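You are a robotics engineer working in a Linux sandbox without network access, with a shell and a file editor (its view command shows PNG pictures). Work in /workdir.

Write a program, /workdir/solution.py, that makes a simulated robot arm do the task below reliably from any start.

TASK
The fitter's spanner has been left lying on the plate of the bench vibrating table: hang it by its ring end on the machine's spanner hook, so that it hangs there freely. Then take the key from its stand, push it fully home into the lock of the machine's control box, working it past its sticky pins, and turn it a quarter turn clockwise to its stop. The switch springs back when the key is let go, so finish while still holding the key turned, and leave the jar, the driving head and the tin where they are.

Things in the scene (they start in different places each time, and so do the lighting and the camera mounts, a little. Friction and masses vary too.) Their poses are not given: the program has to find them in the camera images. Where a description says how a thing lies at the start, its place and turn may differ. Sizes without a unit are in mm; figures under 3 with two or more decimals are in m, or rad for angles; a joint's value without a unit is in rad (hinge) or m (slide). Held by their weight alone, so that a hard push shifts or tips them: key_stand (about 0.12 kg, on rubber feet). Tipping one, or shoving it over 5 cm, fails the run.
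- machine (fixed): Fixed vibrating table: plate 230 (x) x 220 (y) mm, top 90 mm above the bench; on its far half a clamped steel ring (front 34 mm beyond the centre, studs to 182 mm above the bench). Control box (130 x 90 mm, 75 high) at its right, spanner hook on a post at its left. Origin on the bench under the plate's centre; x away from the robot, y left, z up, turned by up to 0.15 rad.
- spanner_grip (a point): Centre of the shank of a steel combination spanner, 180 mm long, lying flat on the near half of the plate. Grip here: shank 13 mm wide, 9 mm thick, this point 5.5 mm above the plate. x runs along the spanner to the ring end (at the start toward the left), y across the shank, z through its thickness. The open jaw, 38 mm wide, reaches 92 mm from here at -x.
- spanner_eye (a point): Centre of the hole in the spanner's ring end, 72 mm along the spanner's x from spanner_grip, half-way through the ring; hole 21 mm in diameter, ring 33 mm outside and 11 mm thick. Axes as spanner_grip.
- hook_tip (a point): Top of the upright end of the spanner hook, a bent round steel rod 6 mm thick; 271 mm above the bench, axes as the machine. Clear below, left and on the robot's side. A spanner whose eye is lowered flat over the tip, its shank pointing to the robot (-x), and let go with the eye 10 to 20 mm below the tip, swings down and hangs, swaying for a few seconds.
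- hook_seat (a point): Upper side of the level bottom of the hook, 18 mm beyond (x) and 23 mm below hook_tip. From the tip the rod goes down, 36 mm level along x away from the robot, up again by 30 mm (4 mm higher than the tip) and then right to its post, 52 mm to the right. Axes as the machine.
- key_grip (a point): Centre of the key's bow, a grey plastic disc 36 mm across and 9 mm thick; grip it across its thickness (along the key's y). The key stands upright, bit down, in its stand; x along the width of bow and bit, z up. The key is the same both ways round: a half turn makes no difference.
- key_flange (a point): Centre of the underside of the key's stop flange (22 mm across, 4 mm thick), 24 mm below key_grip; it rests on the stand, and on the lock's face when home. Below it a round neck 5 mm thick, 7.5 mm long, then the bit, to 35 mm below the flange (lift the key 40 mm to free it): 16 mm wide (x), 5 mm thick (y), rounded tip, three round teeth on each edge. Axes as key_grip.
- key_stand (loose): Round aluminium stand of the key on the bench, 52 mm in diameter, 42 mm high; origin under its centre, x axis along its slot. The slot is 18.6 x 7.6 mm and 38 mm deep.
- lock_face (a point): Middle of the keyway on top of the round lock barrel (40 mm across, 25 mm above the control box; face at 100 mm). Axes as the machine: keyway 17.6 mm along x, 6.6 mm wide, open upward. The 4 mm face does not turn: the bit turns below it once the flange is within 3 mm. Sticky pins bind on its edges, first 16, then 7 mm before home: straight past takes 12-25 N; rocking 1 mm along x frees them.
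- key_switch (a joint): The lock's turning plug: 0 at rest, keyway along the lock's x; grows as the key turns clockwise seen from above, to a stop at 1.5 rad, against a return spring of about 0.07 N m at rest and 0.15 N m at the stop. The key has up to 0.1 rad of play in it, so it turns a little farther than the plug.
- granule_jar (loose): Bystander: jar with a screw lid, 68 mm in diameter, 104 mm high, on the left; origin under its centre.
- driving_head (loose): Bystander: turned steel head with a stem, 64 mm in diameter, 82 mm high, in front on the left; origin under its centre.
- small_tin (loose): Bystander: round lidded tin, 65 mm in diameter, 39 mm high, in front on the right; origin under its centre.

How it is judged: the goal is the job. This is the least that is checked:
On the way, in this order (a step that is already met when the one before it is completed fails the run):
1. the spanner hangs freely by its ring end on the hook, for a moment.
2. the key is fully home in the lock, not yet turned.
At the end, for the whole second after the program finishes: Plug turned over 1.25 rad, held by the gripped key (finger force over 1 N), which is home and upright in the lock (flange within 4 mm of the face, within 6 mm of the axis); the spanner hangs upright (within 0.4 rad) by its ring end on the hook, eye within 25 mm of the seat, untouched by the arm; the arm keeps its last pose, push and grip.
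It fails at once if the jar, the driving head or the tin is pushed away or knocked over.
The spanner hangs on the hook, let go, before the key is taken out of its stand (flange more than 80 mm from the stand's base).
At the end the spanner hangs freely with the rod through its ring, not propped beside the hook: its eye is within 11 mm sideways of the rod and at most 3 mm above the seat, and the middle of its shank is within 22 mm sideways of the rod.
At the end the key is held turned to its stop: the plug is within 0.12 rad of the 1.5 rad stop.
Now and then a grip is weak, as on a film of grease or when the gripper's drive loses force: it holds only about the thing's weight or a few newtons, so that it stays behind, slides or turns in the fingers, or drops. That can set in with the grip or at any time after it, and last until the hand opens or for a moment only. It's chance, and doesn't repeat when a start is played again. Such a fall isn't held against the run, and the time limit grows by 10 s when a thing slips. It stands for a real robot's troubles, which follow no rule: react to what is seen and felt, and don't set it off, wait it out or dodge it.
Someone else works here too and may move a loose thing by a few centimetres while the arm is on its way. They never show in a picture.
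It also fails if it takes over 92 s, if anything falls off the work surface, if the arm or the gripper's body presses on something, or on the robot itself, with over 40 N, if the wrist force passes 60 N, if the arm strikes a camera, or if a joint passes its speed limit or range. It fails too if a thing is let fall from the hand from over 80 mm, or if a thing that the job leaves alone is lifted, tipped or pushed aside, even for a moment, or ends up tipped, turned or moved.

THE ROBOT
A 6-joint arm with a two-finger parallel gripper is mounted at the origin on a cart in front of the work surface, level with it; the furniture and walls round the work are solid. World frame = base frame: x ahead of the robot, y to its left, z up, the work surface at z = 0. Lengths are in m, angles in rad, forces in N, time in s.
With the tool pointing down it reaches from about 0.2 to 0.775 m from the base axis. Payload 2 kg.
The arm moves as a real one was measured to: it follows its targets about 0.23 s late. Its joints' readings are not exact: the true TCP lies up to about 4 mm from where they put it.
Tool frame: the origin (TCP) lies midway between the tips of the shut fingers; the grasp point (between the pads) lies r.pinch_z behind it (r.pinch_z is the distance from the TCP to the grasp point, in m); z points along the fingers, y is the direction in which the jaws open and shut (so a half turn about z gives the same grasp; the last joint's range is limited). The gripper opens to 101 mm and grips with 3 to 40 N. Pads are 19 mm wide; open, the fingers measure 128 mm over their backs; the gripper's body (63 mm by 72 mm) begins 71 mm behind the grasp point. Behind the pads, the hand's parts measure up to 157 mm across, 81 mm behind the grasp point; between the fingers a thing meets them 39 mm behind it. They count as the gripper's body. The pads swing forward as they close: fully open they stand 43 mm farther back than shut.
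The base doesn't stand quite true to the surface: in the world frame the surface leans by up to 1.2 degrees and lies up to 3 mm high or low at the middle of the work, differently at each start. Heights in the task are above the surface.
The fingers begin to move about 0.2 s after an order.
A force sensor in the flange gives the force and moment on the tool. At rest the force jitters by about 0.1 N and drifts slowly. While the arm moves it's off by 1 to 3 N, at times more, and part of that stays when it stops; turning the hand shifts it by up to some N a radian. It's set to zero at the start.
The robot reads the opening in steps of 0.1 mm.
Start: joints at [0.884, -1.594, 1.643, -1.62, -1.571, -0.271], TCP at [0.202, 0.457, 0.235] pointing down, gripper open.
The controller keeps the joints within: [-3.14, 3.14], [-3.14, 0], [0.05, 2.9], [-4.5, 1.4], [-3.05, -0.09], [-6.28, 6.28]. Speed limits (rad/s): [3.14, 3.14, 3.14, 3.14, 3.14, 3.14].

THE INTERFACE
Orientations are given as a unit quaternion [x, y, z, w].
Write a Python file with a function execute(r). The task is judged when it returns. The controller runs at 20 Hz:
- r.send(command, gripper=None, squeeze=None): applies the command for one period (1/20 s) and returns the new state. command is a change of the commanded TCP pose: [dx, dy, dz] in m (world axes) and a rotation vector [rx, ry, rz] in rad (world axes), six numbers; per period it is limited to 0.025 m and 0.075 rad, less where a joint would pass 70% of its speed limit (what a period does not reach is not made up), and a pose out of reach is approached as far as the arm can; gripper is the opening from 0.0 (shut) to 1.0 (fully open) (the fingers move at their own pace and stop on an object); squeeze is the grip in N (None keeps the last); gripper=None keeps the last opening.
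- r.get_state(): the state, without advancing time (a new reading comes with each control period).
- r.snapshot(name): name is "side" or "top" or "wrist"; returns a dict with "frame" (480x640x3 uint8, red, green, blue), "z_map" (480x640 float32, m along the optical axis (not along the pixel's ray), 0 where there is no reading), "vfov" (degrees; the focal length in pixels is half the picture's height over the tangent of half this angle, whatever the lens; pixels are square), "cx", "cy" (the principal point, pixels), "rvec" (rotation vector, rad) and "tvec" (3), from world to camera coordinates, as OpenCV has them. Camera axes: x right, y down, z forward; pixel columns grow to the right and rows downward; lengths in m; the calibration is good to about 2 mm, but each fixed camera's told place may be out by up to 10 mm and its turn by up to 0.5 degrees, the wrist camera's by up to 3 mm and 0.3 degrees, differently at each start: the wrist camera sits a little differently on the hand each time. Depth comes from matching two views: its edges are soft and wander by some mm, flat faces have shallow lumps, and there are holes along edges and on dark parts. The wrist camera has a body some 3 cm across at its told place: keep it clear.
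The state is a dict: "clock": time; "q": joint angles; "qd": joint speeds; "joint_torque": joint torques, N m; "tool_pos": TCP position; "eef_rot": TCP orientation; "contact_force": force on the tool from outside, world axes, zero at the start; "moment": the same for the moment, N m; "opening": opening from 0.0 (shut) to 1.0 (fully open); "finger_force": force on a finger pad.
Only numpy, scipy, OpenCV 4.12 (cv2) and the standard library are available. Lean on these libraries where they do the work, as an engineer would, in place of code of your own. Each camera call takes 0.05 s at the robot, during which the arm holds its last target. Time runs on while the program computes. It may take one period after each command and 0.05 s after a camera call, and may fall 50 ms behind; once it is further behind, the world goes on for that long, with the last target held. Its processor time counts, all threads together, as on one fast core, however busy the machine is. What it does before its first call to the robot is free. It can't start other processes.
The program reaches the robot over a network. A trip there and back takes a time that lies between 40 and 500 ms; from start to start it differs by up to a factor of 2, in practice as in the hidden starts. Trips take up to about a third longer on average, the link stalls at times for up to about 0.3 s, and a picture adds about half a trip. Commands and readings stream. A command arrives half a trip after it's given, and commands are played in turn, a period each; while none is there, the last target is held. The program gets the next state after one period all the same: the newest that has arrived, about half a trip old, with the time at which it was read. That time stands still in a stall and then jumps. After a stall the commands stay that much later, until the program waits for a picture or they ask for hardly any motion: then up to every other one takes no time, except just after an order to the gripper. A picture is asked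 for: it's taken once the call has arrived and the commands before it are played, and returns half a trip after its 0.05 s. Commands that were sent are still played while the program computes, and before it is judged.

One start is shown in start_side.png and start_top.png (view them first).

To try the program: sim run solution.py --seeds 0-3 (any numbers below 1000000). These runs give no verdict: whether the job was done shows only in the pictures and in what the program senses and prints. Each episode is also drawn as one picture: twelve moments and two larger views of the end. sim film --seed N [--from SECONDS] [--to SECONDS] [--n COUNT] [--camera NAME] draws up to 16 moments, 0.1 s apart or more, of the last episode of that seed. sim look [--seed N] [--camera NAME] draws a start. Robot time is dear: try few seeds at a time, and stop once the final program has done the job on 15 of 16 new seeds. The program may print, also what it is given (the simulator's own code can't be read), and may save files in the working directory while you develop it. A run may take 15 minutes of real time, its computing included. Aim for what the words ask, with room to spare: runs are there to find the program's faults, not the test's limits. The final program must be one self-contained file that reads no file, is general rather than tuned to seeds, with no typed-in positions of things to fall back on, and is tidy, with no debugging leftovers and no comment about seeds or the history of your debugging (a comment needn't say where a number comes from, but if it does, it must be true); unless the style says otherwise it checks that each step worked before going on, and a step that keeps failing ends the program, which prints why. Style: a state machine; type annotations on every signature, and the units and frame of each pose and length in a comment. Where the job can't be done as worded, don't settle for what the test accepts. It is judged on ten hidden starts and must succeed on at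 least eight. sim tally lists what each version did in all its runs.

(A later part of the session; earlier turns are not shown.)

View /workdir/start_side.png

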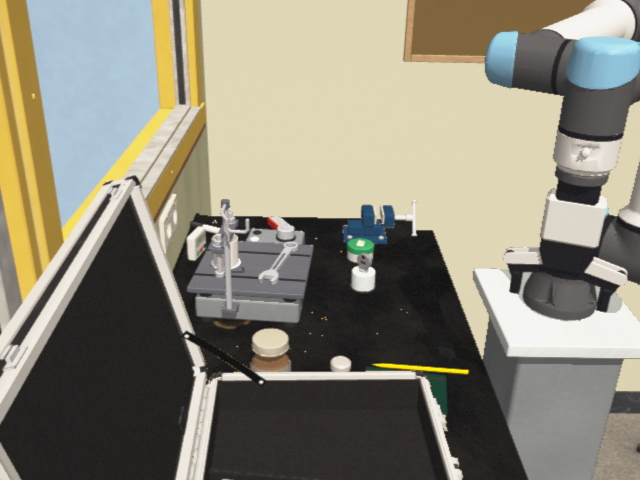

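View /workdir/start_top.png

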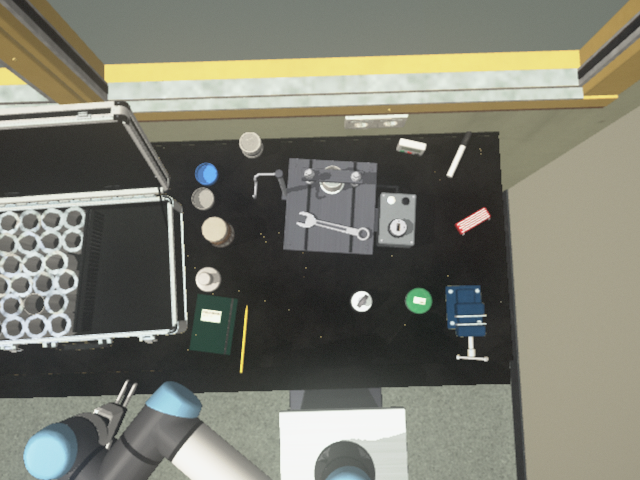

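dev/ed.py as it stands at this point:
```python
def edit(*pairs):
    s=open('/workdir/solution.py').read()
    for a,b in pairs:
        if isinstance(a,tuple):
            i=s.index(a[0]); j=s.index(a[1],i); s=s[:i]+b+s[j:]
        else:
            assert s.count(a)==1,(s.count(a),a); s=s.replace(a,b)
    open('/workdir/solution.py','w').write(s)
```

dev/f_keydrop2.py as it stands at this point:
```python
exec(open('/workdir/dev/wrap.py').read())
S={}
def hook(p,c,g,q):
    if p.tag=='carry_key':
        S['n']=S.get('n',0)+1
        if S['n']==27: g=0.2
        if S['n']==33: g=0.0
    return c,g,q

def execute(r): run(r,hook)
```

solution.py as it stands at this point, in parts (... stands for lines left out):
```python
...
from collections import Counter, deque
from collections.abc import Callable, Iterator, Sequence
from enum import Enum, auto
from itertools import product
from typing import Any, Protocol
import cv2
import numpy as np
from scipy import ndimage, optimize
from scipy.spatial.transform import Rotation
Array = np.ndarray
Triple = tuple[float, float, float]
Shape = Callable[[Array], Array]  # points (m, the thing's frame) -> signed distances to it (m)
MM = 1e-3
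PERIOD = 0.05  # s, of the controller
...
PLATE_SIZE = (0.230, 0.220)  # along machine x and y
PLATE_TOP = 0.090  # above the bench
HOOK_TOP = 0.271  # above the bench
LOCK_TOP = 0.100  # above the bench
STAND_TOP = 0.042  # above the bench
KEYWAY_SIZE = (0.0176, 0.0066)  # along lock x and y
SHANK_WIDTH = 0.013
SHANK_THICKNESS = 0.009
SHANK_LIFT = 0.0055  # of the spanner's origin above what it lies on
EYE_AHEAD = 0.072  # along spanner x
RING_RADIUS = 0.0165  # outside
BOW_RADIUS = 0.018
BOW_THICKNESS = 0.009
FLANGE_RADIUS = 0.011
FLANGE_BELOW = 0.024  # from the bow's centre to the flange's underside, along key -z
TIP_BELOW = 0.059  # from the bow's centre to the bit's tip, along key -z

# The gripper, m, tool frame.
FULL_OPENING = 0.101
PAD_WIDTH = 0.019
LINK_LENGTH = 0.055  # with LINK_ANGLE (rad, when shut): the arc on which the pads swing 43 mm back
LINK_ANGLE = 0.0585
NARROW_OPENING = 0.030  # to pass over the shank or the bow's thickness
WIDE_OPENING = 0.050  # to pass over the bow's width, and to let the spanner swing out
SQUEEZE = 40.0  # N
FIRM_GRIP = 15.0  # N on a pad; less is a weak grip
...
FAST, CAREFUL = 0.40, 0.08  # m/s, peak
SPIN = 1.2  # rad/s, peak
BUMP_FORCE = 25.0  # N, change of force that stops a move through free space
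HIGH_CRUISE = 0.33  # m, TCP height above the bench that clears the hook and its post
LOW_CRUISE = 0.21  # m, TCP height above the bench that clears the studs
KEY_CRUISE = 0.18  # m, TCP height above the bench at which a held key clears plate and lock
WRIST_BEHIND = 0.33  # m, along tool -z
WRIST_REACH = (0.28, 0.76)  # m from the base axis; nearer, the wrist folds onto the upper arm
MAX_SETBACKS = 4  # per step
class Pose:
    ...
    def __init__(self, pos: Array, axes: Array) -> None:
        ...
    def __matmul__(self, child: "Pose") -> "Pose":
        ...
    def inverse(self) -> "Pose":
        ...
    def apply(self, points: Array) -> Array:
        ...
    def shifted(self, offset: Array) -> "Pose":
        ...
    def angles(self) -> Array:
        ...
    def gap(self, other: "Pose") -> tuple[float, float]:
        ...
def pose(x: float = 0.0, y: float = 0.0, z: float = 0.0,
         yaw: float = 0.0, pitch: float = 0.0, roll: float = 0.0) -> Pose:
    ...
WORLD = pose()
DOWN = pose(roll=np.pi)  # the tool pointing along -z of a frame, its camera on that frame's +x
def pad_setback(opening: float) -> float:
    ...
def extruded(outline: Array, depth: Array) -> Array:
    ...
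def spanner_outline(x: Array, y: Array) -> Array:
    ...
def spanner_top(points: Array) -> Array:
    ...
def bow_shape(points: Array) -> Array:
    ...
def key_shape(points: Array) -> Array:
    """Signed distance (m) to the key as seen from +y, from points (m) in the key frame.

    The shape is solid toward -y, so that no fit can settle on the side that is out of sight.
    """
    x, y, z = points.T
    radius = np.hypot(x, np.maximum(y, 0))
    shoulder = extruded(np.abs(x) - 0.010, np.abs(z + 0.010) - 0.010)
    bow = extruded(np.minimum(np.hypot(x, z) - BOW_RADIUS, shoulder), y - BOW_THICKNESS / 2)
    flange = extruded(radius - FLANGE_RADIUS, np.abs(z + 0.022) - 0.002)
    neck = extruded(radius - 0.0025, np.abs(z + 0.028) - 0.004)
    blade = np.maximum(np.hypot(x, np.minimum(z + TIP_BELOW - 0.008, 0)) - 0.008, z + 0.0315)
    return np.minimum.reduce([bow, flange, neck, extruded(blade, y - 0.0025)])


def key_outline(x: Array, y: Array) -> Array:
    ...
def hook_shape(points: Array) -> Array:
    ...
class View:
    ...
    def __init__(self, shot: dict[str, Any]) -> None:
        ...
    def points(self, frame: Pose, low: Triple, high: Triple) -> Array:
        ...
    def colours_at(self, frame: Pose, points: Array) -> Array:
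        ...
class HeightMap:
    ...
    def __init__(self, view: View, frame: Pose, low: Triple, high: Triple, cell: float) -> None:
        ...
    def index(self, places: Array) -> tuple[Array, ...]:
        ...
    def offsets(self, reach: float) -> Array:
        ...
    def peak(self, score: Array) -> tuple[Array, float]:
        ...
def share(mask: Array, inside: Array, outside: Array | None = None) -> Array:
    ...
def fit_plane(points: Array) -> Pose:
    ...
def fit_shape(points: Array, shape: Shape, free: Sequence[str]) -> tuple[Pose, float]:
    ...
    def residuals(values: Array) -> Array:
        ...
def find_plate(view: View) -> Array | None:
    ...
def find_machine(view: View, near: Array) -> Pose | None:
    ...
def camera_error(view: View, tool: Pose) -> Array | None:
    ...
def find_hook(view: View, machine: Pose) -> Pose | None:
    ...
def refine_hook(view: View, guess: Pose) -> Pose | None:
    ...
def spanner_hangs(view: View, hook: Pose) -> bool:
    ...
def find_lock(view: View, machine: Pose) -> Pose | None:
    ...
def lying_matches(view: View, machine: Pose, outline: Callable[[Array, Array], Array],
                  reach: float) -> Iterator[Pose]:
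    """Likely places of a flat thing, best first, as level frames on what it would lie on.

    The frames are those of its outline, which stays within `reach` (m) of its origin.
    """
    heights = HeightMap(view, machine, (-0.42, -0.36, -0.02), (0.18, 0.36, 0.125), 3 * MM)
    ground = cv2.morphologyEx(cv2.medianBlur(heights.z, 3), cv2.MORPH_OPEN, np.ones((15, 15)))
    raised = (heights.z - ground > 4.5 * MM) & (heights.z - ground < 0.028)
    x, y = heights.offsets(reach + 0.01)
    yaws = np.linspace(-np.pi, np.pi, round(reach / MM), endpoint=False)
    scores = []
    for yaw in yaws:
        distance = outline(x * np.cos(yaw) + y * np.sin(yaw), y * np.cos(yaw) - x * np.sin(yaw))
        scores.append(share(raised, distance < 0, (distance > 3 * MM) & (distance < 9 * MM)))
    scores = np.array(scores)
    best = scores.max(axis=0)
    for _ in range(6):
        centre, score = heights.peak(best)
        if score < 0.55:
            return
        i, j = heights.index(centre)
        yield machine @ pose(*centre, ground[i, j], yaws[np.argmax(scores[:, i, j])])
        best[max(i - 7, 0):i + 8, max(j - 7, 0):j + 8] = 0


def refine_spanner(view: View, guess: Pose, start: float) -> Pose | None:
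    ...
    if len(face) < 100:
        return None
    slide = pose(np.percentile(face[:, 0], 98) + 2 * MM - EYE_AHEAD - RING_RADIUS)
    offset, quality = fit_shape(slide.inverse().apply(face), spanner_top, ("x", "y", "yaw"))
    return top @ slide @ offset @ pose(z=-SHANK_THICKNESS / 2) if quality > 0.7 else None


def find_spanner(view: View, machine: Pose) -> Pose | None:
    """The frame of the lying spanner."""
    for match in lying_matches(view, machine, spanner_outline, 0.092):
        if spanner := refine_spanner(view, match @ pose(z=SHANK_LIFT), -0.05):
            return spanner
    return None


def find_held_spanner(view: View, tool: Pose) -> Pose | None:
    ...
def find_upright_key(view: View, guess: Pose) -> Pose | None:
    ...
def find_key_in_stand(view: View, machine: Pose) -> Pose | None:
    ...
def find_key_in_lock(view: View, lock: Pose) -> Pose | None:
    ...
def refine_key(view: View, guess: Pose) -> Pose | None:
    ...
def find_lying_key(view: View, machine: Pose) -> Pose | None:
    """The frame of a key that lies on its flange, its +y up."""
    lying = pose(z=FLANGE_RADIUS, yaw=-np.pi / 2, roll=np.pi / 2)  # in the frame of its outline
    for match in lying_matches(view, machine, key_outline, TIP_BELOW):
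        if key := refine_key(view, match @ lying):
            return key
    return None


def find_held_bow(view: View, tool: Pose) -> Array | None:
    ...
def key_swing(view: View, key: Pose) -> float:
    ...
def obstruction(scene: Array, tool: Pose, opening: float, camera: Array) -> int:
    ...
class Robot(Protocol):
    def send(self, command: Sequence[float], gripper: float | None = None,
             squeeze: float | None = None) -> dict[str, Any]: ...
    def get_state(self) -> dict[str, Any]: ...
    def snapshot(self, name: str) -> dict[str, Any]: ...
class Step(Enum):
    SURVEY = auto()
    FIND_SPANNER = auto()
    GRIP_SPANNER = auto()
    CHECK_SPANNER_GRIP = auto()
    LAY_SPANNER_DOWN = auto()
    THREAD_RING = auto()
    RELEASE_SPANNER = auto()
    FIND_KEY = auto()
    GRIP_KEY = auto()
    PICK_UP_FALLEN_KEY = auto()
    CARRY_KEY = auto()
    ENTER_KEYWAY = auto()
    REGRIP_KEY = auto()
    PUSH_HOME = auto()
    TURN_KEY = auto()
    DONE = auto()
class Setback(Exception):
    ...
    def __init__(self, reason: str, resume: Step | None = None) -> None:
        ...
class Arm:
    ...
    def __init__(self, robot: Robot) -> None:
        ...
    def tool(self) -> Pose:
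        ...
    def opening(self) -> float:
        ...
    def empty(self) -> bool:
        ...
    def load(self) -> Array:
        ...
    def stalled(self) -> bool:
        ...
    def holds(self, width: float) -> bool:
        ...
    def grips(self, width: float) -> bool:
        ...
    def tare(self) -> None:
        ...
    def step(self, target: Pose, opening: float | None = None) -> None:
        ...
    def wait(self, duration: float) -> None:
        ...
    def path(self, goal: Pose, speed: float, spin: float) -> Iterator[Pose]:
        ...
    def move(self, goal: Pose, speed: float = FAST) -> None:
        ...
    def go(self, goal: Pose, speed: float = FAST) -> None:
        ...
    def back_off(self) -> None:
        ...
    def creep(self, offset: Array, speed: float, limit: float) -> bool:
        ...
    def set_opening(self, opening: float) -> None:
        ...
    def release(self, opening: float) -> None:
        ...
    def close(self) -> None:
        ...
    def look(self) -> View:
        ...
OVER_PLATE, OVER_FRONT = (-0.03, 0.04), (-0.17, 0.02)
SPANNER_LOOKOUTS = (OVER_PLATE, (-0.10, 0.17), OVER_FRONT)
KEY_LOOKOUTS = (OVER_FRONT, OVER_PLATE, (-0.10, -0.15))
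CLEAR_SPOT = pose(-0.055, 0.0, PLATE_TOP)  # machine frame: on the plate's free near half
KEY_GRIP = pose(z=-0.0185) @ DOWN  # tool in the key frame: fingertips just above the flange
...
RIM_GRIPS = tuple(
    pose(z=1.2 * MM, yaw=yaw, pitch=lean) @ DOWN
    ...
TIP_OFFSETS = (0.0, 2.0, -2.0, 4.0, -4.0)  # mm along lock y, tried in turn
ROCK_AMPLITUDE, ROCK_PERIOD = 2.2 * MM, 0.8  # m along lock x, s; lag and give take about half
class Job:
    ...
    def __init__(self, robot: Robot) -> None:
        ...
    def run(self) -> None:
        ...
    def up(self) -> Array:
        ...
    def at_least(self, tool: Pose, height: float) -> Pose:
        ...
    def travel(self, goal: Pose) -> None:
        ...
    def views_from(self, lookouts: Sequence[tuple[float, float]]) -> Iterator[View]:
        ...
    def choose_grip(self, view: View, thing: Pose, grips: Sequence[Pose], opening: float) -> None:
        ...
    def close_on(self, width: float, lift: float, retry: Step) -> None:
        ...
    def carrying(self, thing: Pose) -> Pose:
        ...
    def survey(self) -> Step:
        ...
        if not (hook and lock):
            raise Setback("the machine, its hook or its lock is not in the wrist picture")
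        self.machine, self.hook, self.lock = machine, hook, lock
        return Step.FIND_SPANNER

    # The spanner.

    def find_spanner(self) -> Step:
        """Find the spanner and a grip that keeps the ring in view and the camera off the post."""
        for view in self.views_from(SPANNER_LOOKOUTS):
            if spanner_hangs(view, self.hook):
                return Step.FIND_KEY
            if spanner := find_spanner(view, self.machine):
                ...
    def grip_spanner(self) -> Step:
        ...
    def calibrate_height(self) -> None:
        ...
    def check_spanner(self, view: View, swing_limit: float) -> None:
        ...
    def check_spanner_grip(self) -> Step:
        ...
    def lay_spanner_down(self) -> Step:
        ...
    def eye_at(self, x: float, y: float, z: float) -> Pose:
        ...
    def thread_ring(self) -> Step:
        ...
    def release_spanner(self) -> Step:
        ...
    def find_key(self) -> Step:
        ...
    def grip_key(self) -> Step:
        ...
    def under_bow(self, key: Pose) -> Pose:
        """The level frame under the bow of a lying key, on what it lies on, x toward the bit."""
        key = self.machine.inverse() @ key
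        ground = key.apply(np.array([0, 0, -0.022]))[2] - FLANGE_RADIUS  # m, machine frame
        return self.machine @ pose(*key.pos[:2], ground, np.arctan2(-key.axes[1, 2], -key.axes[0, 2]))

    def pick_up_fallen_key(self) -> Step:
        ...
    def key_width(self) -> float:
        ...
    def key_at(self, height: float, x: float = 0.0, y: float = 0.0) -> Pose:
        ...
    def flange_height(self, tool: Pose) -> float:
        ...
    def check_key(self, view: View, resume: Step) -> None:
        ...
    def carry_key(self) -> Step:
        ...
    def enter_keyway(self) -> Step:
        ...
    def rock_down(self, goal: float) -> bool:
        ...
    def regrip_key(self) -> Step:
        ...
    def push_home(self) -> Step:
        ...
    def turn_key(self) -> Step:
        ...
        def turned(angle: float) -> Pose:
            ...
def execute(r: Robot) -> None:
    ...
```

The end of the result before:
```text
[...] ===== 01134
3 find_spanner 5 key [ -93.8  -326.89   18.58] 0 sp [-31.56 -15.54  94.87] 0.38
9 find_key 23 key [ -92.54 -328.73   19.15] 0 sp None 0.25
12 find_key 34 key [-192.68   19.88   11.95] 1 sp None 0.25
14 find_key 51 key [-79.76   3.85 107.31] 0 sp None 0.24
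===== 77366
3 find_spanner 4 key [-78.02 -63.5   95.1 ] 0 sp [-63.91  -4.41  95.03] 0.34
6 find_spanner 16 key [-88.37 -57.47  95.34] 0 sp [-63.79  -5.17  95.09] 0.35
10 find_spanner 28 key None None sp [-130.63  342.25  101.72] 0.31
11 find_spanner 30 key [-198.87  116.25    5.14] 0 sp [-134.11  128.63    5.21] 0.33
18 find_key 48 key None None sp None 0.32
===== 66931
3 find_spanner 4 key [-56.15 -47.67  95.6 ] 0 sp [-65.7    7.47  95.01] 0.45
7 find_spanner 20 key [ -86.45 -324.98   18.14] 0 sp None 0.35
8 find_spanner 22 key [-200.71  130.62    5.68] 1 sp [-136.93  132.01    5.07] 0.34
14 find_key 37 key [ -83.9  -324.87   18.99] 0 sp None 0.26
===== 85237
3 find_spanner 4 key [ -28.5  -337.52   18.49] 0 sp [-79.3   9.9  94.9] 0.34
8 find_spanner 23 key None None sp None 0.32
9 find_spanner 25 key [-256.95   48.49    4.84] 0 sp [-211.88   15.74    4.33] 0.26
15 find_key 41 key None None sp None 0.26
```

```bash
cd /workdir; cat > dev/t7.py <<'E'
src=open('solution.py').read().replace("        i, j = heights.index(centre)\n","        i, j = heights.index(centre); global SC; SC=score\n")
exec(open('dev/ld.py').read()); exec(src)
def halo(v,p,outline,reach):
    q=v.points(p,(-.11,-.04,-.03),(.11,.04,.03)); d=outline(q[:,0],q[:,1]); h=q[(d>.004)&(d<.010),2]
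    return np.mean(h>-0.001)
lying = pose(yaw=-np.pi / 2, roll=np.pi / 2)
for n in (93254,66737,95607,25296,93051,44804,'01134',77366,66931,85237):
  d=load(n)
  for i,w in enumerate(d):
    if w['tag'] in('find_key','find_spanner') and w['s']['clock']<52:
        m=G(w,'machine'); v=V(w); sp=find_spanner(v,m)
        if sp: print(n,i,'SP ',(m.inverse()@sp).pos*1000,'%.2f halo %.2f'%(SC,halo(v,sp,spanner_outline,.1)))
        k=find_lying_key(v,m)
        if k and w['tag']=='find_key': print(n,i,'KEY',(m.inverse()@k).pos*1000,'%.2f halo %.2f'%(SC,halo(v,k@lying.inverse(),key_outline,.1)))
E
python3 dev/t7.py | sort -k3,3 -s
```

```text
93254 15 KEY [ -90.6  -249.38   11.05] 0.76 halo 0.02
93254 17 KEY [ -92.22 -249.6    11.  ] 0.87 halo 0.06
93254 18 KEY [ -90.79 -252.74   12.11] 0.79 halo 0.01
66737 12 KEY [-130.53 -257.47   12.43] 0.65 halo 0.30
66737 17 KEY [-131.1  -259.59   12.04] 0.71 halo 0.23
66737 19 KEY [-202.6  -357.29    7.81] 0.62 halo 0.62
95607 9 KEY [ -32.37 -326.06   19.4 ] 0.71 halo 0.16
95607 12 KEY [ -30.82 -325.39   19.43] 0.74 halo 0.16
95607 13 KEY [ -32.16 -326.26   19.19] 0.73 halo 0.16
25296 12 KEY [-384.99 -110.98    7.45] 0.79 halo 0.01
93051 12 KEY [-264.25  -93.73   11.37] 0.90 halo 0.00
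93051 14 KEY [-72.53  -0.03 106.72] 0.93 halo 0.14
44804 13 KEY [ -81.68 -290.56   11.84] 0.85 halo 0.01
01134 9 KEY [ -92.54 -328.73   19.15] 0.69 halo 0.17
01134 12 KEY [-192.68   19.88   11.95] 0.93 halo 0.00
01134 14 KEY [-79.76   3.85 107.31] 0.92 halo 0.15
66931 14 KEY [ -83.9  -324.87   18.99] 0.71 halo 0.14
93254 3 SP  [-59.28  -9.12  95.4 ] 0.91 halo 0.01
93254 6 SP  [-57.79  -4.07  95.29] 0.90 halo 0.01
66737 3 SP  [-53.82  -6.85  94.94] 0.91 halo 0.02
66737 19 SP  [-174.65  333.59  102.43] 0.55 halo 0.39
95607 3 SP  [-40.7    8.72  94.89] 0.88 halo 0.01
25296 3 SP  [-50.41  -4.72  94.96] 0.91 halo 0.01
93051 3 SP  [-35.85   0.99  95.15] 0.85 halo 0.02
44804 3 SP  [-60.09  15.1   94.78] 0.90 halo 0.02
01134 3 SP  [-31.56 -15.54  94.87] 0.92 halo 0.03
77366 3 SP  [-63.91  -4.41  95.03] 0.89 halo 0.01
77366 6 SP  [-63.79  -5.17  95.09] 0.85 halo 0.02
77366 10 SP  [-130.63  342.25  101.72] 0.58 halo 0.42
77366 11 SP  [-134.11  128.63    5.21] 0.89 halo 0.02
66931 3 SP  [-65.7    7.47  95.01] 0.92 halo 0.02
66931 8 SP  [-136.93  132.01    5.07] 0.89 halo 0.04
85237 3 SP  [-79.3   9.9  94.9] 0.92 halo 0.02
85237 9 SP  [-211.88   15.74    4.33] 0.80 halo 0.14
```

```bash
cd /workdir; cat > /tmp/e.py <<'E'
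import sys; sys.path.insert(0,'dev')
from ed import edit
edit(
('if score < 0.55:','if score < 0.64:'),
('''        if key := refine_key(view, match @ lying):
            return key
''','''        key = refine_key(view, match @ lying)
        if key and abs((match.inverse() @ key).apply(FLANGE_CENTRE)[2] - FLANGE_RADIUS) < 4 * MM:
            return key
'''),
('key.apply(np.array([0, 0, -0.022]))[2]','key.apply(FLANGE_CENTRE)[2]'),
('np.abs(z + 0.022) - 0.002','np.abs(z - FLANGE_CENTRE[2]) - 0.002'),
('FLANGE_BELOW = 0.024','FLANGE_CENTRE = np.array([0.0, 0.0, -0.022])  # key frame\nFLANGE_BELOW = 0.024'),
)
E
python3 /tmp/e.py; python3 dev/t7.py | sort -k3,3 -s | cut -c1-60; sim run dev/f_keydrop2.py --seeds 12; awk 'length>100{print FILENAME": "FNR": "length}' solution.py; sed -n '/^# -* the job/,$p' solution.py
```

```text
93254 15 KEY [ -90.6  -249.38   11.05] 0.76 halo 0.02
93254 17 KEY [ -92.22 -249.6    11.  ] 0.87 halo 0.06
93254 18 KEY [ -90.79 -252.74   12.11] 0.79 halo 0.01
66737 12 KEY [-130.53 -257.47   12.43] 0.65 halo 0.30
66737 17 KEY [-131.1  -259.59   12.04] 0.71 halo 0.23
25296 12 KEY [-384.99 -110.98    7.45] 0.79 halo 0.01
93051 12 KEY [-264.25  -93.73   11.37] 0.90 halo 0.00
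93051 14 KEY [-72.53  -0.03 106.72] 0.93 halo 0.14
44804 13 KEY [ -81.68 -290.56   11.84] 0.85 halo 0.01
01134 12 KEY [-192.68   19.88   11.95] 0.93 halo 0.00
01134 14 KEY [-79.76   3.85 107.31] 0.92 halo 0.15
93254 3 SP  [-59.28  -9.12  95.4 ] 0.91 halo 0.01
93254 6 SP  [-57.79  -4.07  95.29] 0.90 halo 0.01
66737 3 SP  [-53.82  -6.85  94.94] 0.91 halo 0.02
95607 3 SP  [-40.7    8.72  94.89] 0.88 halo 0.01
25296 3 SP  [-50.41  -4.72  94.96] 0.91 halo 0.01
93051 3 SP  [-35.85   0.99  95.15] 0.85 halo 0.02
44804 3 SP  [-60.09  15.1   94.78] 0.90 halo 0.02
01134 3 SP  [-31.56 -15.54  94.87] 0.92 halo 0.03
77366 3 SP  [-63.91  -4.41  95.03] 0.89 halo 0.01
77366 6 SP  [-63.79  -5.17  95.09] 0.85 halo 0.02
77366 11 SP  [-134.11  128.63    5.21] 0.89 halo 0.02
66931 3 SP  [-65.7    7.47  95.01] 0.92 halo 0.02
66931 8 SP  [-136.93  132.01    5.07] 0.89 halo 0.04
85237 3 SP  [-79.3   9.9  94.9] 0.92 halo 0.02
85237 9 SP  [-211.88   15.74    4.33] 0.80 halo 0.14
seed 12: ran (69.79 s, 0.53 s of it while the program computed)
  peaks (forces smoothed over 0.04 s; joint_speed as a share of its limit): {'wrist_N': 33.59, 'joint_speed': 0.55}
  printed:
    31.9 s, CARRY_KEY: the key is not in the hand
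    Done: the spanner hangs on the hook and the key is held at its stop.
    survey@0 find_spanner@3 grip_spanner@5 check_spanner_grip@13 thread_ring@13 release_spanner@20 find_key@22 grip_key@24 carry_key@29 find_key@32 pick_up_fallen_key@35 carry_key@43 enter_keyway@47 regrip_key@51 push_home@58 turn_key@63
    shift [-1.04 -0.47  0.51]
    log 93254
seed 12 drawn, picture: /workdir/pics/film_22_12.png
1 run
solution.py: 189: 101
solution.py: 276: 102
solution.py: 338: 101
solution.py: 351: 101
solution.py: 453: 102
solution.py: 614: 103
solution.py: 626: 103
solution.py: 630: 102
solution.py: 678: 103
solution.py: 794: 101
solution.py: 809: 101
solution.py: 856: 101
solution.py: 883: 103
solution.py: 886: 103
solution.py: 908: 106
solution.py: 988: 102
solution.py: 1009: 101
# ---------------------------------------------------------------------------------- the job

# Where the TCP goes to look for things (x, y in m, machine frame), best first.
OVER_PLATE, OVER_FRONT = (-0.03, 0.04), (-0.17, 0.02)
SPANNER_LOOKOUTS = (OVER_PLATE, (-0.10, 0.17), OVER_FRONT)
KEY_LOOKOUTS = (OVER_FRONT, OVER_PLATE, (-0.10, -0.15))
CLEAR_SPOT = pose(-0.055, 0.0, PLATE_TOP)  # machine frame: on the plate's free near half

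KEY_GRIP = pose(z=-0.0185) @ DOWN  # tool in the key frame: fingertips just above the flange
# Tool in the frame under a lying key's bow: first the leaning grip with which the key can be stood
# up, then others for cramped places. The pads reach almost to the ground, because the key see-saws
# on its flange and the bow sinks when they touch it.
RIM_GRIPS = tuple(
    pose(z=1.2 * MM, yaw=yaw, pitch=lean) @ DOWN
    @ pose(-np.sign(lean) * PAD_WIDTH / 2, z=pad_setback(2 * BOW_RADIUS))
    for yaw, lean in [(0.0, -np.pi / 4), *product((0.0, 0.55, -0.55), (0.0, 0.4, -0.4))])
TIP_OFFSETS = (0.0, 2.0, -2.0, 4.0, -4.0)  # mm along lock y, tried in turn
ROCK_AMPLITUDE, ROCK_PERIOD = 2.2 * MM, 0.8  # m along lock x, s; lag and give take about half


class Job:
    """The state machine: each step acts, checks the result and names the next step."""

    machine: Pose
    hook: Pose
    lock: Pose  # as seen with the hand upright
    keyway: Pose  # the lock frame as the hand, in its present attitude, has to aim for it
    camera: Array  # m, tool frame: the wrist camera's place
    fallen_key: Pose
    thing: Pose  # what is to be gripped next
    grip: Pose  # the tool in that thing's frame
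    held: Pose  # the held thing in the tool frame

    def __init__(self, robot: Robot) -> None:
        self.arm = Arm(robot)
        self.height_calibrated = False
        self.by_rim = False  # whether the key is held across its width instead of its thickness

    def run(self) -> None:
        step, setbacks = Step.SURVEY, Counter()
        while step is not Step.DONE:
            try:
                step = getattr(self, step.name.lower())()
            except Setback as setback:
                setbacks[step] += 1
                print(f"{self.arm.states[-1]['clock']:.1f} s, {step.name}: {setback}")
                if setbacks[step] >= MAX_SETBACKS:
                    print(f"Giving up: {step.name} keeps failing.")
                    return
                step = setback.resume or step
        print("Done: the spanner hangs on the hook and the key is held at its stop.")

    # Helpers.

    @property
    def up(self) -> Array:
        """The bench's normal, world frame."""
        return self.machine.axes[:, 2]

    def at_least(self, tool: Pose, height: float) -> Pose:
        """A tool pose, raised if it is less than a height (m) above the bench."""
        return tool.shifted(self.up * max(height - (tool.pos - self.machine.pos) @ self.up, 0))

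    def travel(self, goal: Pose) -> None:
        """Go up, across and down to a tool pose, high enough to clear the hook if it is near."""
        distance, angle = self.arm.target.gap(goal)
        if distance > 0.05 or angle > 0.3:
            way = np.linspace(self.arm.target.pos, goal.pos, 20) - self.hook.pos
            cruise = HIGH_CRUISE if np.hypot(way[:, 0], way[:, 1]).min() < 0.12 else LOW_CRUISE
            self.arm.move(self.at_least(self.arm.target, cruise))
            self.arm.move(self.at_least(goal, cruise))
        self.arm.go(goal)

    def views_from(self, lookouts: Sequence[tuple[float, float]]) -> Iterator[View]:
        """Wrist pictures from each lookout (x, y in m, machine frame) in turn, the hand empty."""
        if self.arm.opening < NARROW_OPENING - 2 * MM:
            self.arm.release(NARROW_OPENING)
        for x, y in lookouts:
            self.travel(self.machine @ pose(x, y, HIGH_CRUISE) @ DOWN)
            yield self.arm.look()

    def choose_grip(self, view: View, thing: Pose, grips: Sequence[Pose], opening: float) -> None:
        """Aim for a thing with the first grip (thing's frame) that leaves room at an opening (m)."""
        scene = view.points(self.machine, (-0.6, -0.6, 0.0), (0.4, 0.6, HOOK_TOP + 0.02))[::2]
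        counts = []
        for grip in grips:
            tool = thing @ grip
            wrist = np.hypot(*(tool @ pose(z=-WRIST_BEHIND)).pos[:2])  # m from the base axis
            count = obstruction(scene, self.machine.inverse() @ tool, opening, self.camera)
            counts.append(count if WRIST_REACH[0] < wrist < WRIST_REACH[1] else np.inf)
            if counts[-1] < 10:
                break
        if min(counts) > 40:
            raise Setback("there is no room for the hand around it")
        self.thing, self.grip = thing, grips[int(np.argmin(counts))]

    def close_on(self, width: float, lift: float, retry: Step) -> None:
        """Grip the thing aimed for across a width (m) and lift it a little (m), feeling the grip."""
        self.held = self.arm.target.inverse() @ self.thing
        clear = self.arm.target.shifted(self.up * 0.045)
        self.arm.close()
        reason = "the grip is weak" if self.arm.holds(width) else "the fingers missed"
        for target in self.arm.path(self.arm.target.shifted(self.up * lift), CAREFUL, SPIN):
            if not self.arm.grips(width):
                self.arm.release(width + 0.017)
                self.arm.move(clear, CAREFUL)
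                raise Setback(reason, retry)
            self.arm.step(target)

    def carrying(self, thing: Pose) -> Pose:
        """The tool pose that brings the held thing to a pose."""
        return thing @ self.held.inverse()

    # The machine.

    def survey(self) -> Step:
        """Find the plate from overhead, then the machine and its hook from the wrist."""
        near = find_plate(View(self.arm.robot.snapshot("top")))
        if near is None:
            raise Setback("the plate is not in the overhead picture")
        self.arm.go(pose(*(near + OVER_PLATE), HIGH_CRUISE) @ DOWN)
        self.arm.camera_shift = np.zeros(3)
        shift = camera_error(self.arm.look(), self.arm.tool)
        if shift is None:
            raise Setback("the wrist camera does not show the pads")
        self.arm.camera_shift = shift
        view = self.arm.look()
        self.camera = self.arm.tool.inverse().apply(view.camera.pos)
        machine = find_machine(view, near)
        hook = machine and find_hook(view, machine)
        lock = machine and find_lock(view, machine)
        if not (hook and lock):
            raise Setback("the machine, its hook or its lock is not in the wrist picture")
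        self.machine, self.hook, self.lock = machine, hook, lock
        return Step.FIND_SPANNER

    # The spanner.

    def find_spanner(self) -> Step:
        """Find the spanner and a grip that keeps the ring in view and the camera off the post."""
        for view in self.views_from(SPANNER_LOOKOUTS):
            if spanner_hangs(view, self.hook):
                return Step.FIND_KEY
            if spanner := find_spanner(view, self.machine):
                grips = [pose(x, z=PAD_WIDTH / 2 * abs(np.sin(lean)) - SHANK_LIFT, pitch=lean) @ DOWN
                         for x in (0.0, -0.012, 0.012) for lean in (0.0, -0.15, -0.3, 0.15, 0.3)]
                self.choose_grip(view, spanner, grips, NARROW_OPENING)
                return Step.GRIP_SPANNER
        raise Setback("the spanner is nowhere to be seen")

    def grip_spanner(self) -> Step:
        self.arm.set_opening(NARROW_OPENING)
        self.travel((self.thing @ self.grip).shifted(self.up * 0.025))
        spanner = refine_spanner(self.arm.look(), self.thing, -0.03)
        if spanner is None or spanner.gap(self.thing)[0] > 0.012:
            raise Setback("the spanner has been moved", Step.FIND_SPANNER)
        self.thing = spanner
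        if not self.height_calibrated:
            self.calibrate_height()
        self.arm.go(self.thing @ self.grip, CAREFUL)
        self.close_on(SHANK_WIDTH, 0.025, Step.GRIP_SPANNER)
        return Step.CHECK_SPANNER_GRIP

    def calibrate_height(self) -> None:
        """Touch down beside the shank, to learn how much too high or low the camera sees."""
        expected = (self.thing @ self.grip).shifted(-self.up * pad_setback(NARROW_OPENING))
        self.arm.go(expected.shifted(self.up * 5 * MM), CAREFUL)
        touched = self.arm.creep(-self.up * 10 * MM, 5 * MM, 2.5)
        error = (self.arm.target.pos - expected.pos) @ self.up  # m
        if not touched or abs(error) > 4.5 * MM:
            self.arm.move(expected.shifted(self.up * 0.03))
            raise Setback("the fingertips did not meet the plate where it was seen", Step.FIND_SPANNER)
        self.arm.camera_shift[2] -= error
        self.thing, self.machine, self.hook, self.lock = (
            seen.shifted(self.up * error) for seen in (self.thing, self.machine, self.hook, self.lock))
        self.height_calibrated = True

    def check_spanner(self, view: View, swing_limit: float) -> None:
        """Measure the spanner in the hand, where it may have swung by up to a limit (rad)."""
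        if not self.arm.holds(SHANK_WIDTH):
            raise Setback("the spanner is not in the hand", Step.FIND_SPANNER)
        spanner = find_held_spanner(view, self.arm.tool)
        held = spanner and self.arm.tool.inverse() @ spanner
        if held is None or held.gap(self.grip.inverse())[1] > swing_limit:
            raise Setback("the spanner has turned in the fingers", Step.LAY_SPANNER_DOWN)
        self.held = held

    def check_spanner_grip(self) -> Step:
        """Make sure of the grip while the spanner is still just above where it lay."""
        self.arm.go(self.arm.target)
        self.check_spanner(self.arm.look(), 0.15)
        if not self.arm.grips(SHANK_WIDTH):
            raise Setback("the grip has weakened", Step.LAY_SPANNER_DOWN)
        return Step.THREAD_RING

    def lay_spanner_down(self) -> Step:
        """Set the spanner down to grip it afresh: where it lay if still above that, else on the plate."""
        goal = self.thing @ self.grip
        if self.arm.target.gap(goal)[0] > 0.05:
            goal = self.machine @ CLEAR_SPOT @ pose(yaw=-np.pi / 2) @ DOWN
            self.travel(goal.shifted(self.up * 0.1))
        low = goal.pos + self.up * 0.013  # m, world; fingers that lose it still stop above it
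        self.arm.creep(low - self.arm.target.pos, 0.04, 15.0)
        self.arm.release(NARROW_OPENING)
        return Step.FIND_SPANNER

    def eye_at(self, x: float, y: float, z: float) -> Pose:
        """The tool pose that holds the spanner level, its eye at a place (m, hook frame)."""
        return self.carrying(self.hook @ pose(x - EYE_AHEAD, y, z))

    def thread_ring(self) -> Step:
        """Measure ring and hook side by side in one picture, then lower the ring over the tip."""
        if self.arm.target.gap(self.eye_at(0, 0, 0))[0] > 0.06:
            past_post = self.hook.inverse().apply(self.arm.target.pos)[1] > -0.1
            self.arm.move(self.at_least(self.arm.target, HIGH_CRUISE if past_post else LOW_CRUISE))
            self.arm.move(self.eye_at(-0.045, -0.03, 0.035))
        self.arm.go(self.eye_at(0.0, -0.03, 0.035))
        view = self.arm.look()
        self.check_spanner(view, 0.6)
        hook = refine_hook(view, self.hook)
        if hook is None:
            raise Setback("the hook is not where it was seen")
        self.hook = hook

        self.arm.go(self.eye_at(0.0, 0.0, 0.012))
        blocked = self.arm.creep(-self.up * 0.026, 0.03, 5.0)
        try:
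            self.check_spanner(self.arm.look(), 0.8)
            x, y, z = (self.hook.inverse() @ self.arm.tool @ self.held @ pose(EYE_AHEAD)).pos
            if blocked or np.hypot(x, y) > 7 * MM or not -0.021 < z < -0.008:
                raise Setback("the ring did not go over the tip")
        except Setback:
            self.arm.move(self.arm.target.shifted(self.up * 0.05), CAREFUL)
            raise
        return Step.RELEASE_SPANNER

    def release_spanner(self) -> Step:
        self.arm.release(WIDE_OPENING)
        self.arm.go(self.at_least(self.arm.target, HOOK_TOP + 0.035))
        if not any(spanner_hangs(self.arm.look(), self.hook) for _ in range(3)):
            raise Setback("the spanner does not hang on the hook", Step.FIND_SPANNER)
        return Step.FIND_KEY

    # The key.

    def find_key(self) -> Step:
        """Find the key in its stand or, after a slip, in the lock or lying somewhere."""
        for view in self.views_from(KEY_LOOKOUTS):
            if key := find_key_in_stand(view, self.machine):
                self.choose_grip(view, key, [KEY_GRIP, pose(yaw=np.pi) @ KEY_GRIP], NARROW_OPENING)
                return Step.GRIP_KEY
            if find_key_in_lock(view, self.lock):
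                return Step.REGRIP_KEY
            if key := find_lying_key(view, self.machine):
                self.fallen_key = key
                self.choose_grip(view, self.under_bow(key), RIM_GRIPS, WIDE_OPENING)
                return Step.PICK_UP_FALLEN_KEY
        raise Setback("the key is nowhere to be seen")

    def grip_key(self) -> Step:
        self.arm.set_opening(NARROW_OPENING)
        self.travel((self.thing @ self.grip).shifted(self.up * 0.046))
        key = find_upright_key(self.arm.look(), self.thing)
        if key is None or key.gap(self.thing)[0] > 0.008:
            raise Setback("the key's stand has been moved", Step.FIND_KEY)
        self.thing, self.by_rim = key, False
        self.arm.move((key @ self.grip).shifted(self.up * 0.04))
        self.arm.go(key @ self.grip, CAREFUL)
        self.close_on(BOW_THICKNESS, 0.026, Step.GRIP_KEY)
        self.held = Pose(self.held.pos, KEY_GRIP.axes)  # the key is the same both ways round
        return Step.CARRY_KEY

    def under_bow(self, key: Pose) -> Pose:
        """The level frame under the bow of a lying key, on what it lies on, x toward the bit."""
        key = self.machine.inverse() @ key
        ground = key.apply(FLANGE_CENTRE)[2] - FLANGE_RADIUS  # m, machine frame
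        return self.machine @ pose(*key.pos[:2], ground, np.arctan2(-key.axes[1, 2], -key.axes[0, 2]))

    def pick_up_fallen_key(self) -> Step:
        """Grip a lying key by its rim, the hand leaning so that it can then be stood in the lock.

        Where there is no room to lean, the key is first moved onto the plate.
        """
        self.arm.set_opening(WIDE_OPENING)
        self.travel((self.thing @ self.grip).shifted(self.up * 0.035))
        key = refine_key(self.arm.look(), self.fallen_key)
        if key is None:
            raise Setback("the key is not where it was seen", Step.FIND_KEY)
        self.fallen_key, self.thing, self.by_rim = key, self.under_bow(key), True
        self.arm.move((self.thing @ self.grip).shifted(self.up * 0.025))
        self.arm.go(self.thing @ self.grip, CAREFUL)
        self.close_on(2 * BOW_RADIUS, 0.02, Step.PICK_UP_FALLEN_KEY)
        if self.grip is RIM_GRIPS[0]:
            self.held = (self.thing @ self.grip).inverse() @ key
            return Step.CARRY_KEY
        self.travel(self.machine @ CLEAR_SPOT @ pose(-0.04, z=0.007) @ self.grip)
        self.arm.release(WIDE_OPENING)
        raise Setback("no room to lean the hand, so the key was moved onto the plate", Step.FIND_KEY)

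    @property
    def key_width(self) -> float:
        """Between the pads, m."""
        return 2 * BOW_RADIUS if self.by_rim else BOW_THICKNESS

    def key_at(self, height: float, x: float = 0.0, y: float = 0.0) -> Pose:
        """The tool pose that holds the key upright, its flange at x, y, height (m, lock frame)."""
        return self.carrying(self.keyway @ pose(x, y, height + FLANGE_BELOW))

    def flange_height(self, tool: Pose) -> float:
        """Of the held key above the lock's face (m), at a tool pose."""
        return (self.keyway.inverse() @ tool @ self.held).pos[2] - FLANGE_BELOW

    def check_key(self, view: View, resume: Step) -> None:
        """Measure the key in the hand; if it is there but can't be made out, resume at a step."""
        tool, held = self.arm.tool, None
        if not self.arm.holds(self.key_width):
            raise Setback("the key is not in the hand", Step.FIND_KEY if self.arm.empty else resume)
        if self.by_rim:
            key = refine_key(view, tool @ self.held)
            held = key and tool.inverse() @ key
        elif (bow := find_held_bow(view, tool)) is not None:
            held = Pose(bow, self.held.axes)
        if held is None:
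            raise Setback("the key is not seen in the hand", resume)
        self.held = held

    def carry_key(self) -> Step:
        """Bring the key beside the lock, and measure both in one picture."""
        self.arm.move(self.at_least(self.arm.target, KEY_CRUISE))
        if self.arm.empty:
            raise Setback("the key stayed behind", Step.FIND_KEY)
        self.keyway = self.lock
        beside = self.key_at(0.06, x=0.0 if self.by_rim else -0.027)
        self.arm.move(self.at_least(beside, KEY_CRUISE))
        self.arm.go(beside)
        view = self.arm.look()
        self.check_key(view, Step.CARRY_KEY)
        keyway = find_lock(view, self.machine)
        if keyway is None:
            raise Setback("the lock is not in the wrist picture")
        self.keyway = keyway
        if not self.by_rim:
            self.held = self.held @ pose(pitch=key_swing(view, self.arm.tool @ self.held))
        return Step.ENTER_KEYWAY

    def enter_keyway(self) -> Step:
        """Lower the bit's tip into the keyway; if it meets the face, try to either side."""
        bit = TIP_BELOW - FLANGE_BELOW  # m
        for offset in np.array(TIP_OFFSETS) * MM:
            self.arm.go(self.key_at(bit + 2 * MM, y=offset), CAREFUL)
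            self.arm.creep(-self.up * 0.012, 8 * MM, 4.0)
            if not self.by_rim:
                self.check_key(self.arm.look(), Step.CARRY_KEY)
            if self.flange_height(self.arm.target) < bit - 3.5 * MM:
                break
            self.arm.move(self.key_at(bit + 3 * MM, y=offset), CAREFUL)
        else:
            raise Setback("the bit does not enter the keyway", Step.CARRY_KEY)
        self.keyway = self.keyway @ pose(y=offset)
        if not self.by_rim and self.held.gap(KEY_GRIP.inverse())[0] < 4 * MM:
            return Step.PUSH_HOME
        self.rock_down(0.018)  # just short of the first pin, where the key stands by itself
        return Step.REGRIP_KEY

    def rock_down(self, goal: float) -> bool:
        """Work the flange down to a height (m, lock frame), and tell whether it got there.

        The key is rocked along the keyway to free the pins, advances the slower the more it
        resists, and gives way to side forces. The arm lags, so the height is the commanded one.
        """
        height = self.flange_height(self.arm.target)  # m
        for time in np.arange(0.0, 14.0, PERIOD):
            if height < goal or self.arm.empty:
                break
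            if not self.arm.stalled:
                force = self.arm.load[:3] @ self.keyway.axes  # N, lock frame
                allowed = min(8.0 + 2.5 * time, 28.0)  # N
                height -= 7 * MM * PERIOD * np.clip(1 - force[2] / allowed, -0.2, 1.0)
                side = force[:2] - np.clip(force[:2], -1.0, 1.0)
                self.keyway = self.keyway @ pose(*(side * 0.2 * MM * PERIOD))
            rock = ROCK_AMPLITUDE * np.clip((height - goal) / (4 * MM), 0, 1)  # m
            self.arm.step(self.key_at(height, x=rock * np.sin(2 * np.pi * time / ROCK_PERIOD)))
        self.arm.wait(0.5)
        return height < goal

    def regrip_key(self) -> Step:
        """Let go of the key where it stands in the lock, and grip it afresh from above."""
        self.arm.release(WIDE_OPENING if self.by_rim else NARROW_OPENING)
        above = self.lock @ pose(z=TIP_BELOW + BOW_RADIUS + 0.005) @ DOWN
        if self.arm.target.gap(above)[0] < 0.1:
            self.arm.move(self.at_least(self.arm.target, LOCK_TOP + 0.085))
            self.arm.set_opening(NARROW_OPENING)
            self.arm.go(above)
        else:
            self.travel(above)
        key = find_key_in_lock(self.arm.look(), self.lock)
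        if key is None:
            raise Setback("the key does not stand in the lock", Step.FIND_KEY)
        self.thing, self.keyway, self.by_rim = key, self.lock, False
        self.arm.go(key @ KEY_GRIP, CAREFUL)
        self.arm.tare()
        self.close_on(BOW_THICKNESS, 0.0, Step.REGRIP_KEY)
        return Step.PUSH_HOME

    def push_home(self) -> Step:
        """Work the key past the pins until its flange is both felt and seen on the lock's face."""
        self.lock = self.keyway
        arrived = self.rock_down(-1.3 * MM)  # the arm yields about this much at the face
        seated = self.arm.load[:3] @ self.up > 4.0 or self.arm.creep(-self.up * 3 * MM, 3 * MM, 3.0)
        before = self.held
        self.check_key(self.arm.look(), Step.REGRIP_KEY)
        if self.held.gap(before)[0] > 4 * MM or not self.arm.grips(BOW_THICKNESS):
            raise Setback("the key has slipped in the fingers", Step.REGRIP_KEY)
        if not seated or self.flange_height(self.arm.tool) > 1.5 * MM:
            raise Setback("the key is not home", Step.PUSH_HOME if arrived else Step.REGRIP_KEY)
        return Step.TURN_KEY

    def turn_key(self) -> Step:
        """Turn about the key's axis, slowly at the end, until the moment tells of the stop."""
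        axis = Pose((self.arm.target @ self.held).pos, self.lock.axes)
        start = axis.inverse() @ self.arm.target  # the tool in the frame `axis`
        self.arm.tare()

        def turned(angle: float) -> Pose:
            return axis @ pose(yaw=-angle) @ start

        angle, spring, stop = 0.0, 0.0, None  # rad commanded, N m, rad
        while stop is None and angle < 1.95 and self.arm.grips(BOW_THICKNESS):
            if not self.arm.stalled:
                angle += PERIOD * np.clip(min(0.1 + 4 * angle, 3 * (1.58 - angle)), 0.07, 0.8)
            self.arm.step(turned(angle))
            reached = self.arm.tool.gap(turned(0.0))[1]  # rad
            moment = self.arm.load[3:] @ self.up  # N m
            if reached < 1.4:
                spring += 0.3 * (moment - spring)
            if moment > (spring + 0.12 if reached > 1.4 else 0.45):
                stop = reached
        if stop is not None and stop > 1.4:
            self.arm.move(turned(stop + 0.01))
            self.arm.wait(0.7)
            if self.arm.grips(BOW_THICKNESS) and self.arm.load[3:] @ self.up > spring + 0.05:
                return Step.DONE
        self.arm.move(turned(0.0))
        self.arm.wait(0.4)
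        raise Setback("the key was not held at its stop", Step.REGRIP_KEY)


def execute(r: Robot) -> None:
    Job(r).run()
```

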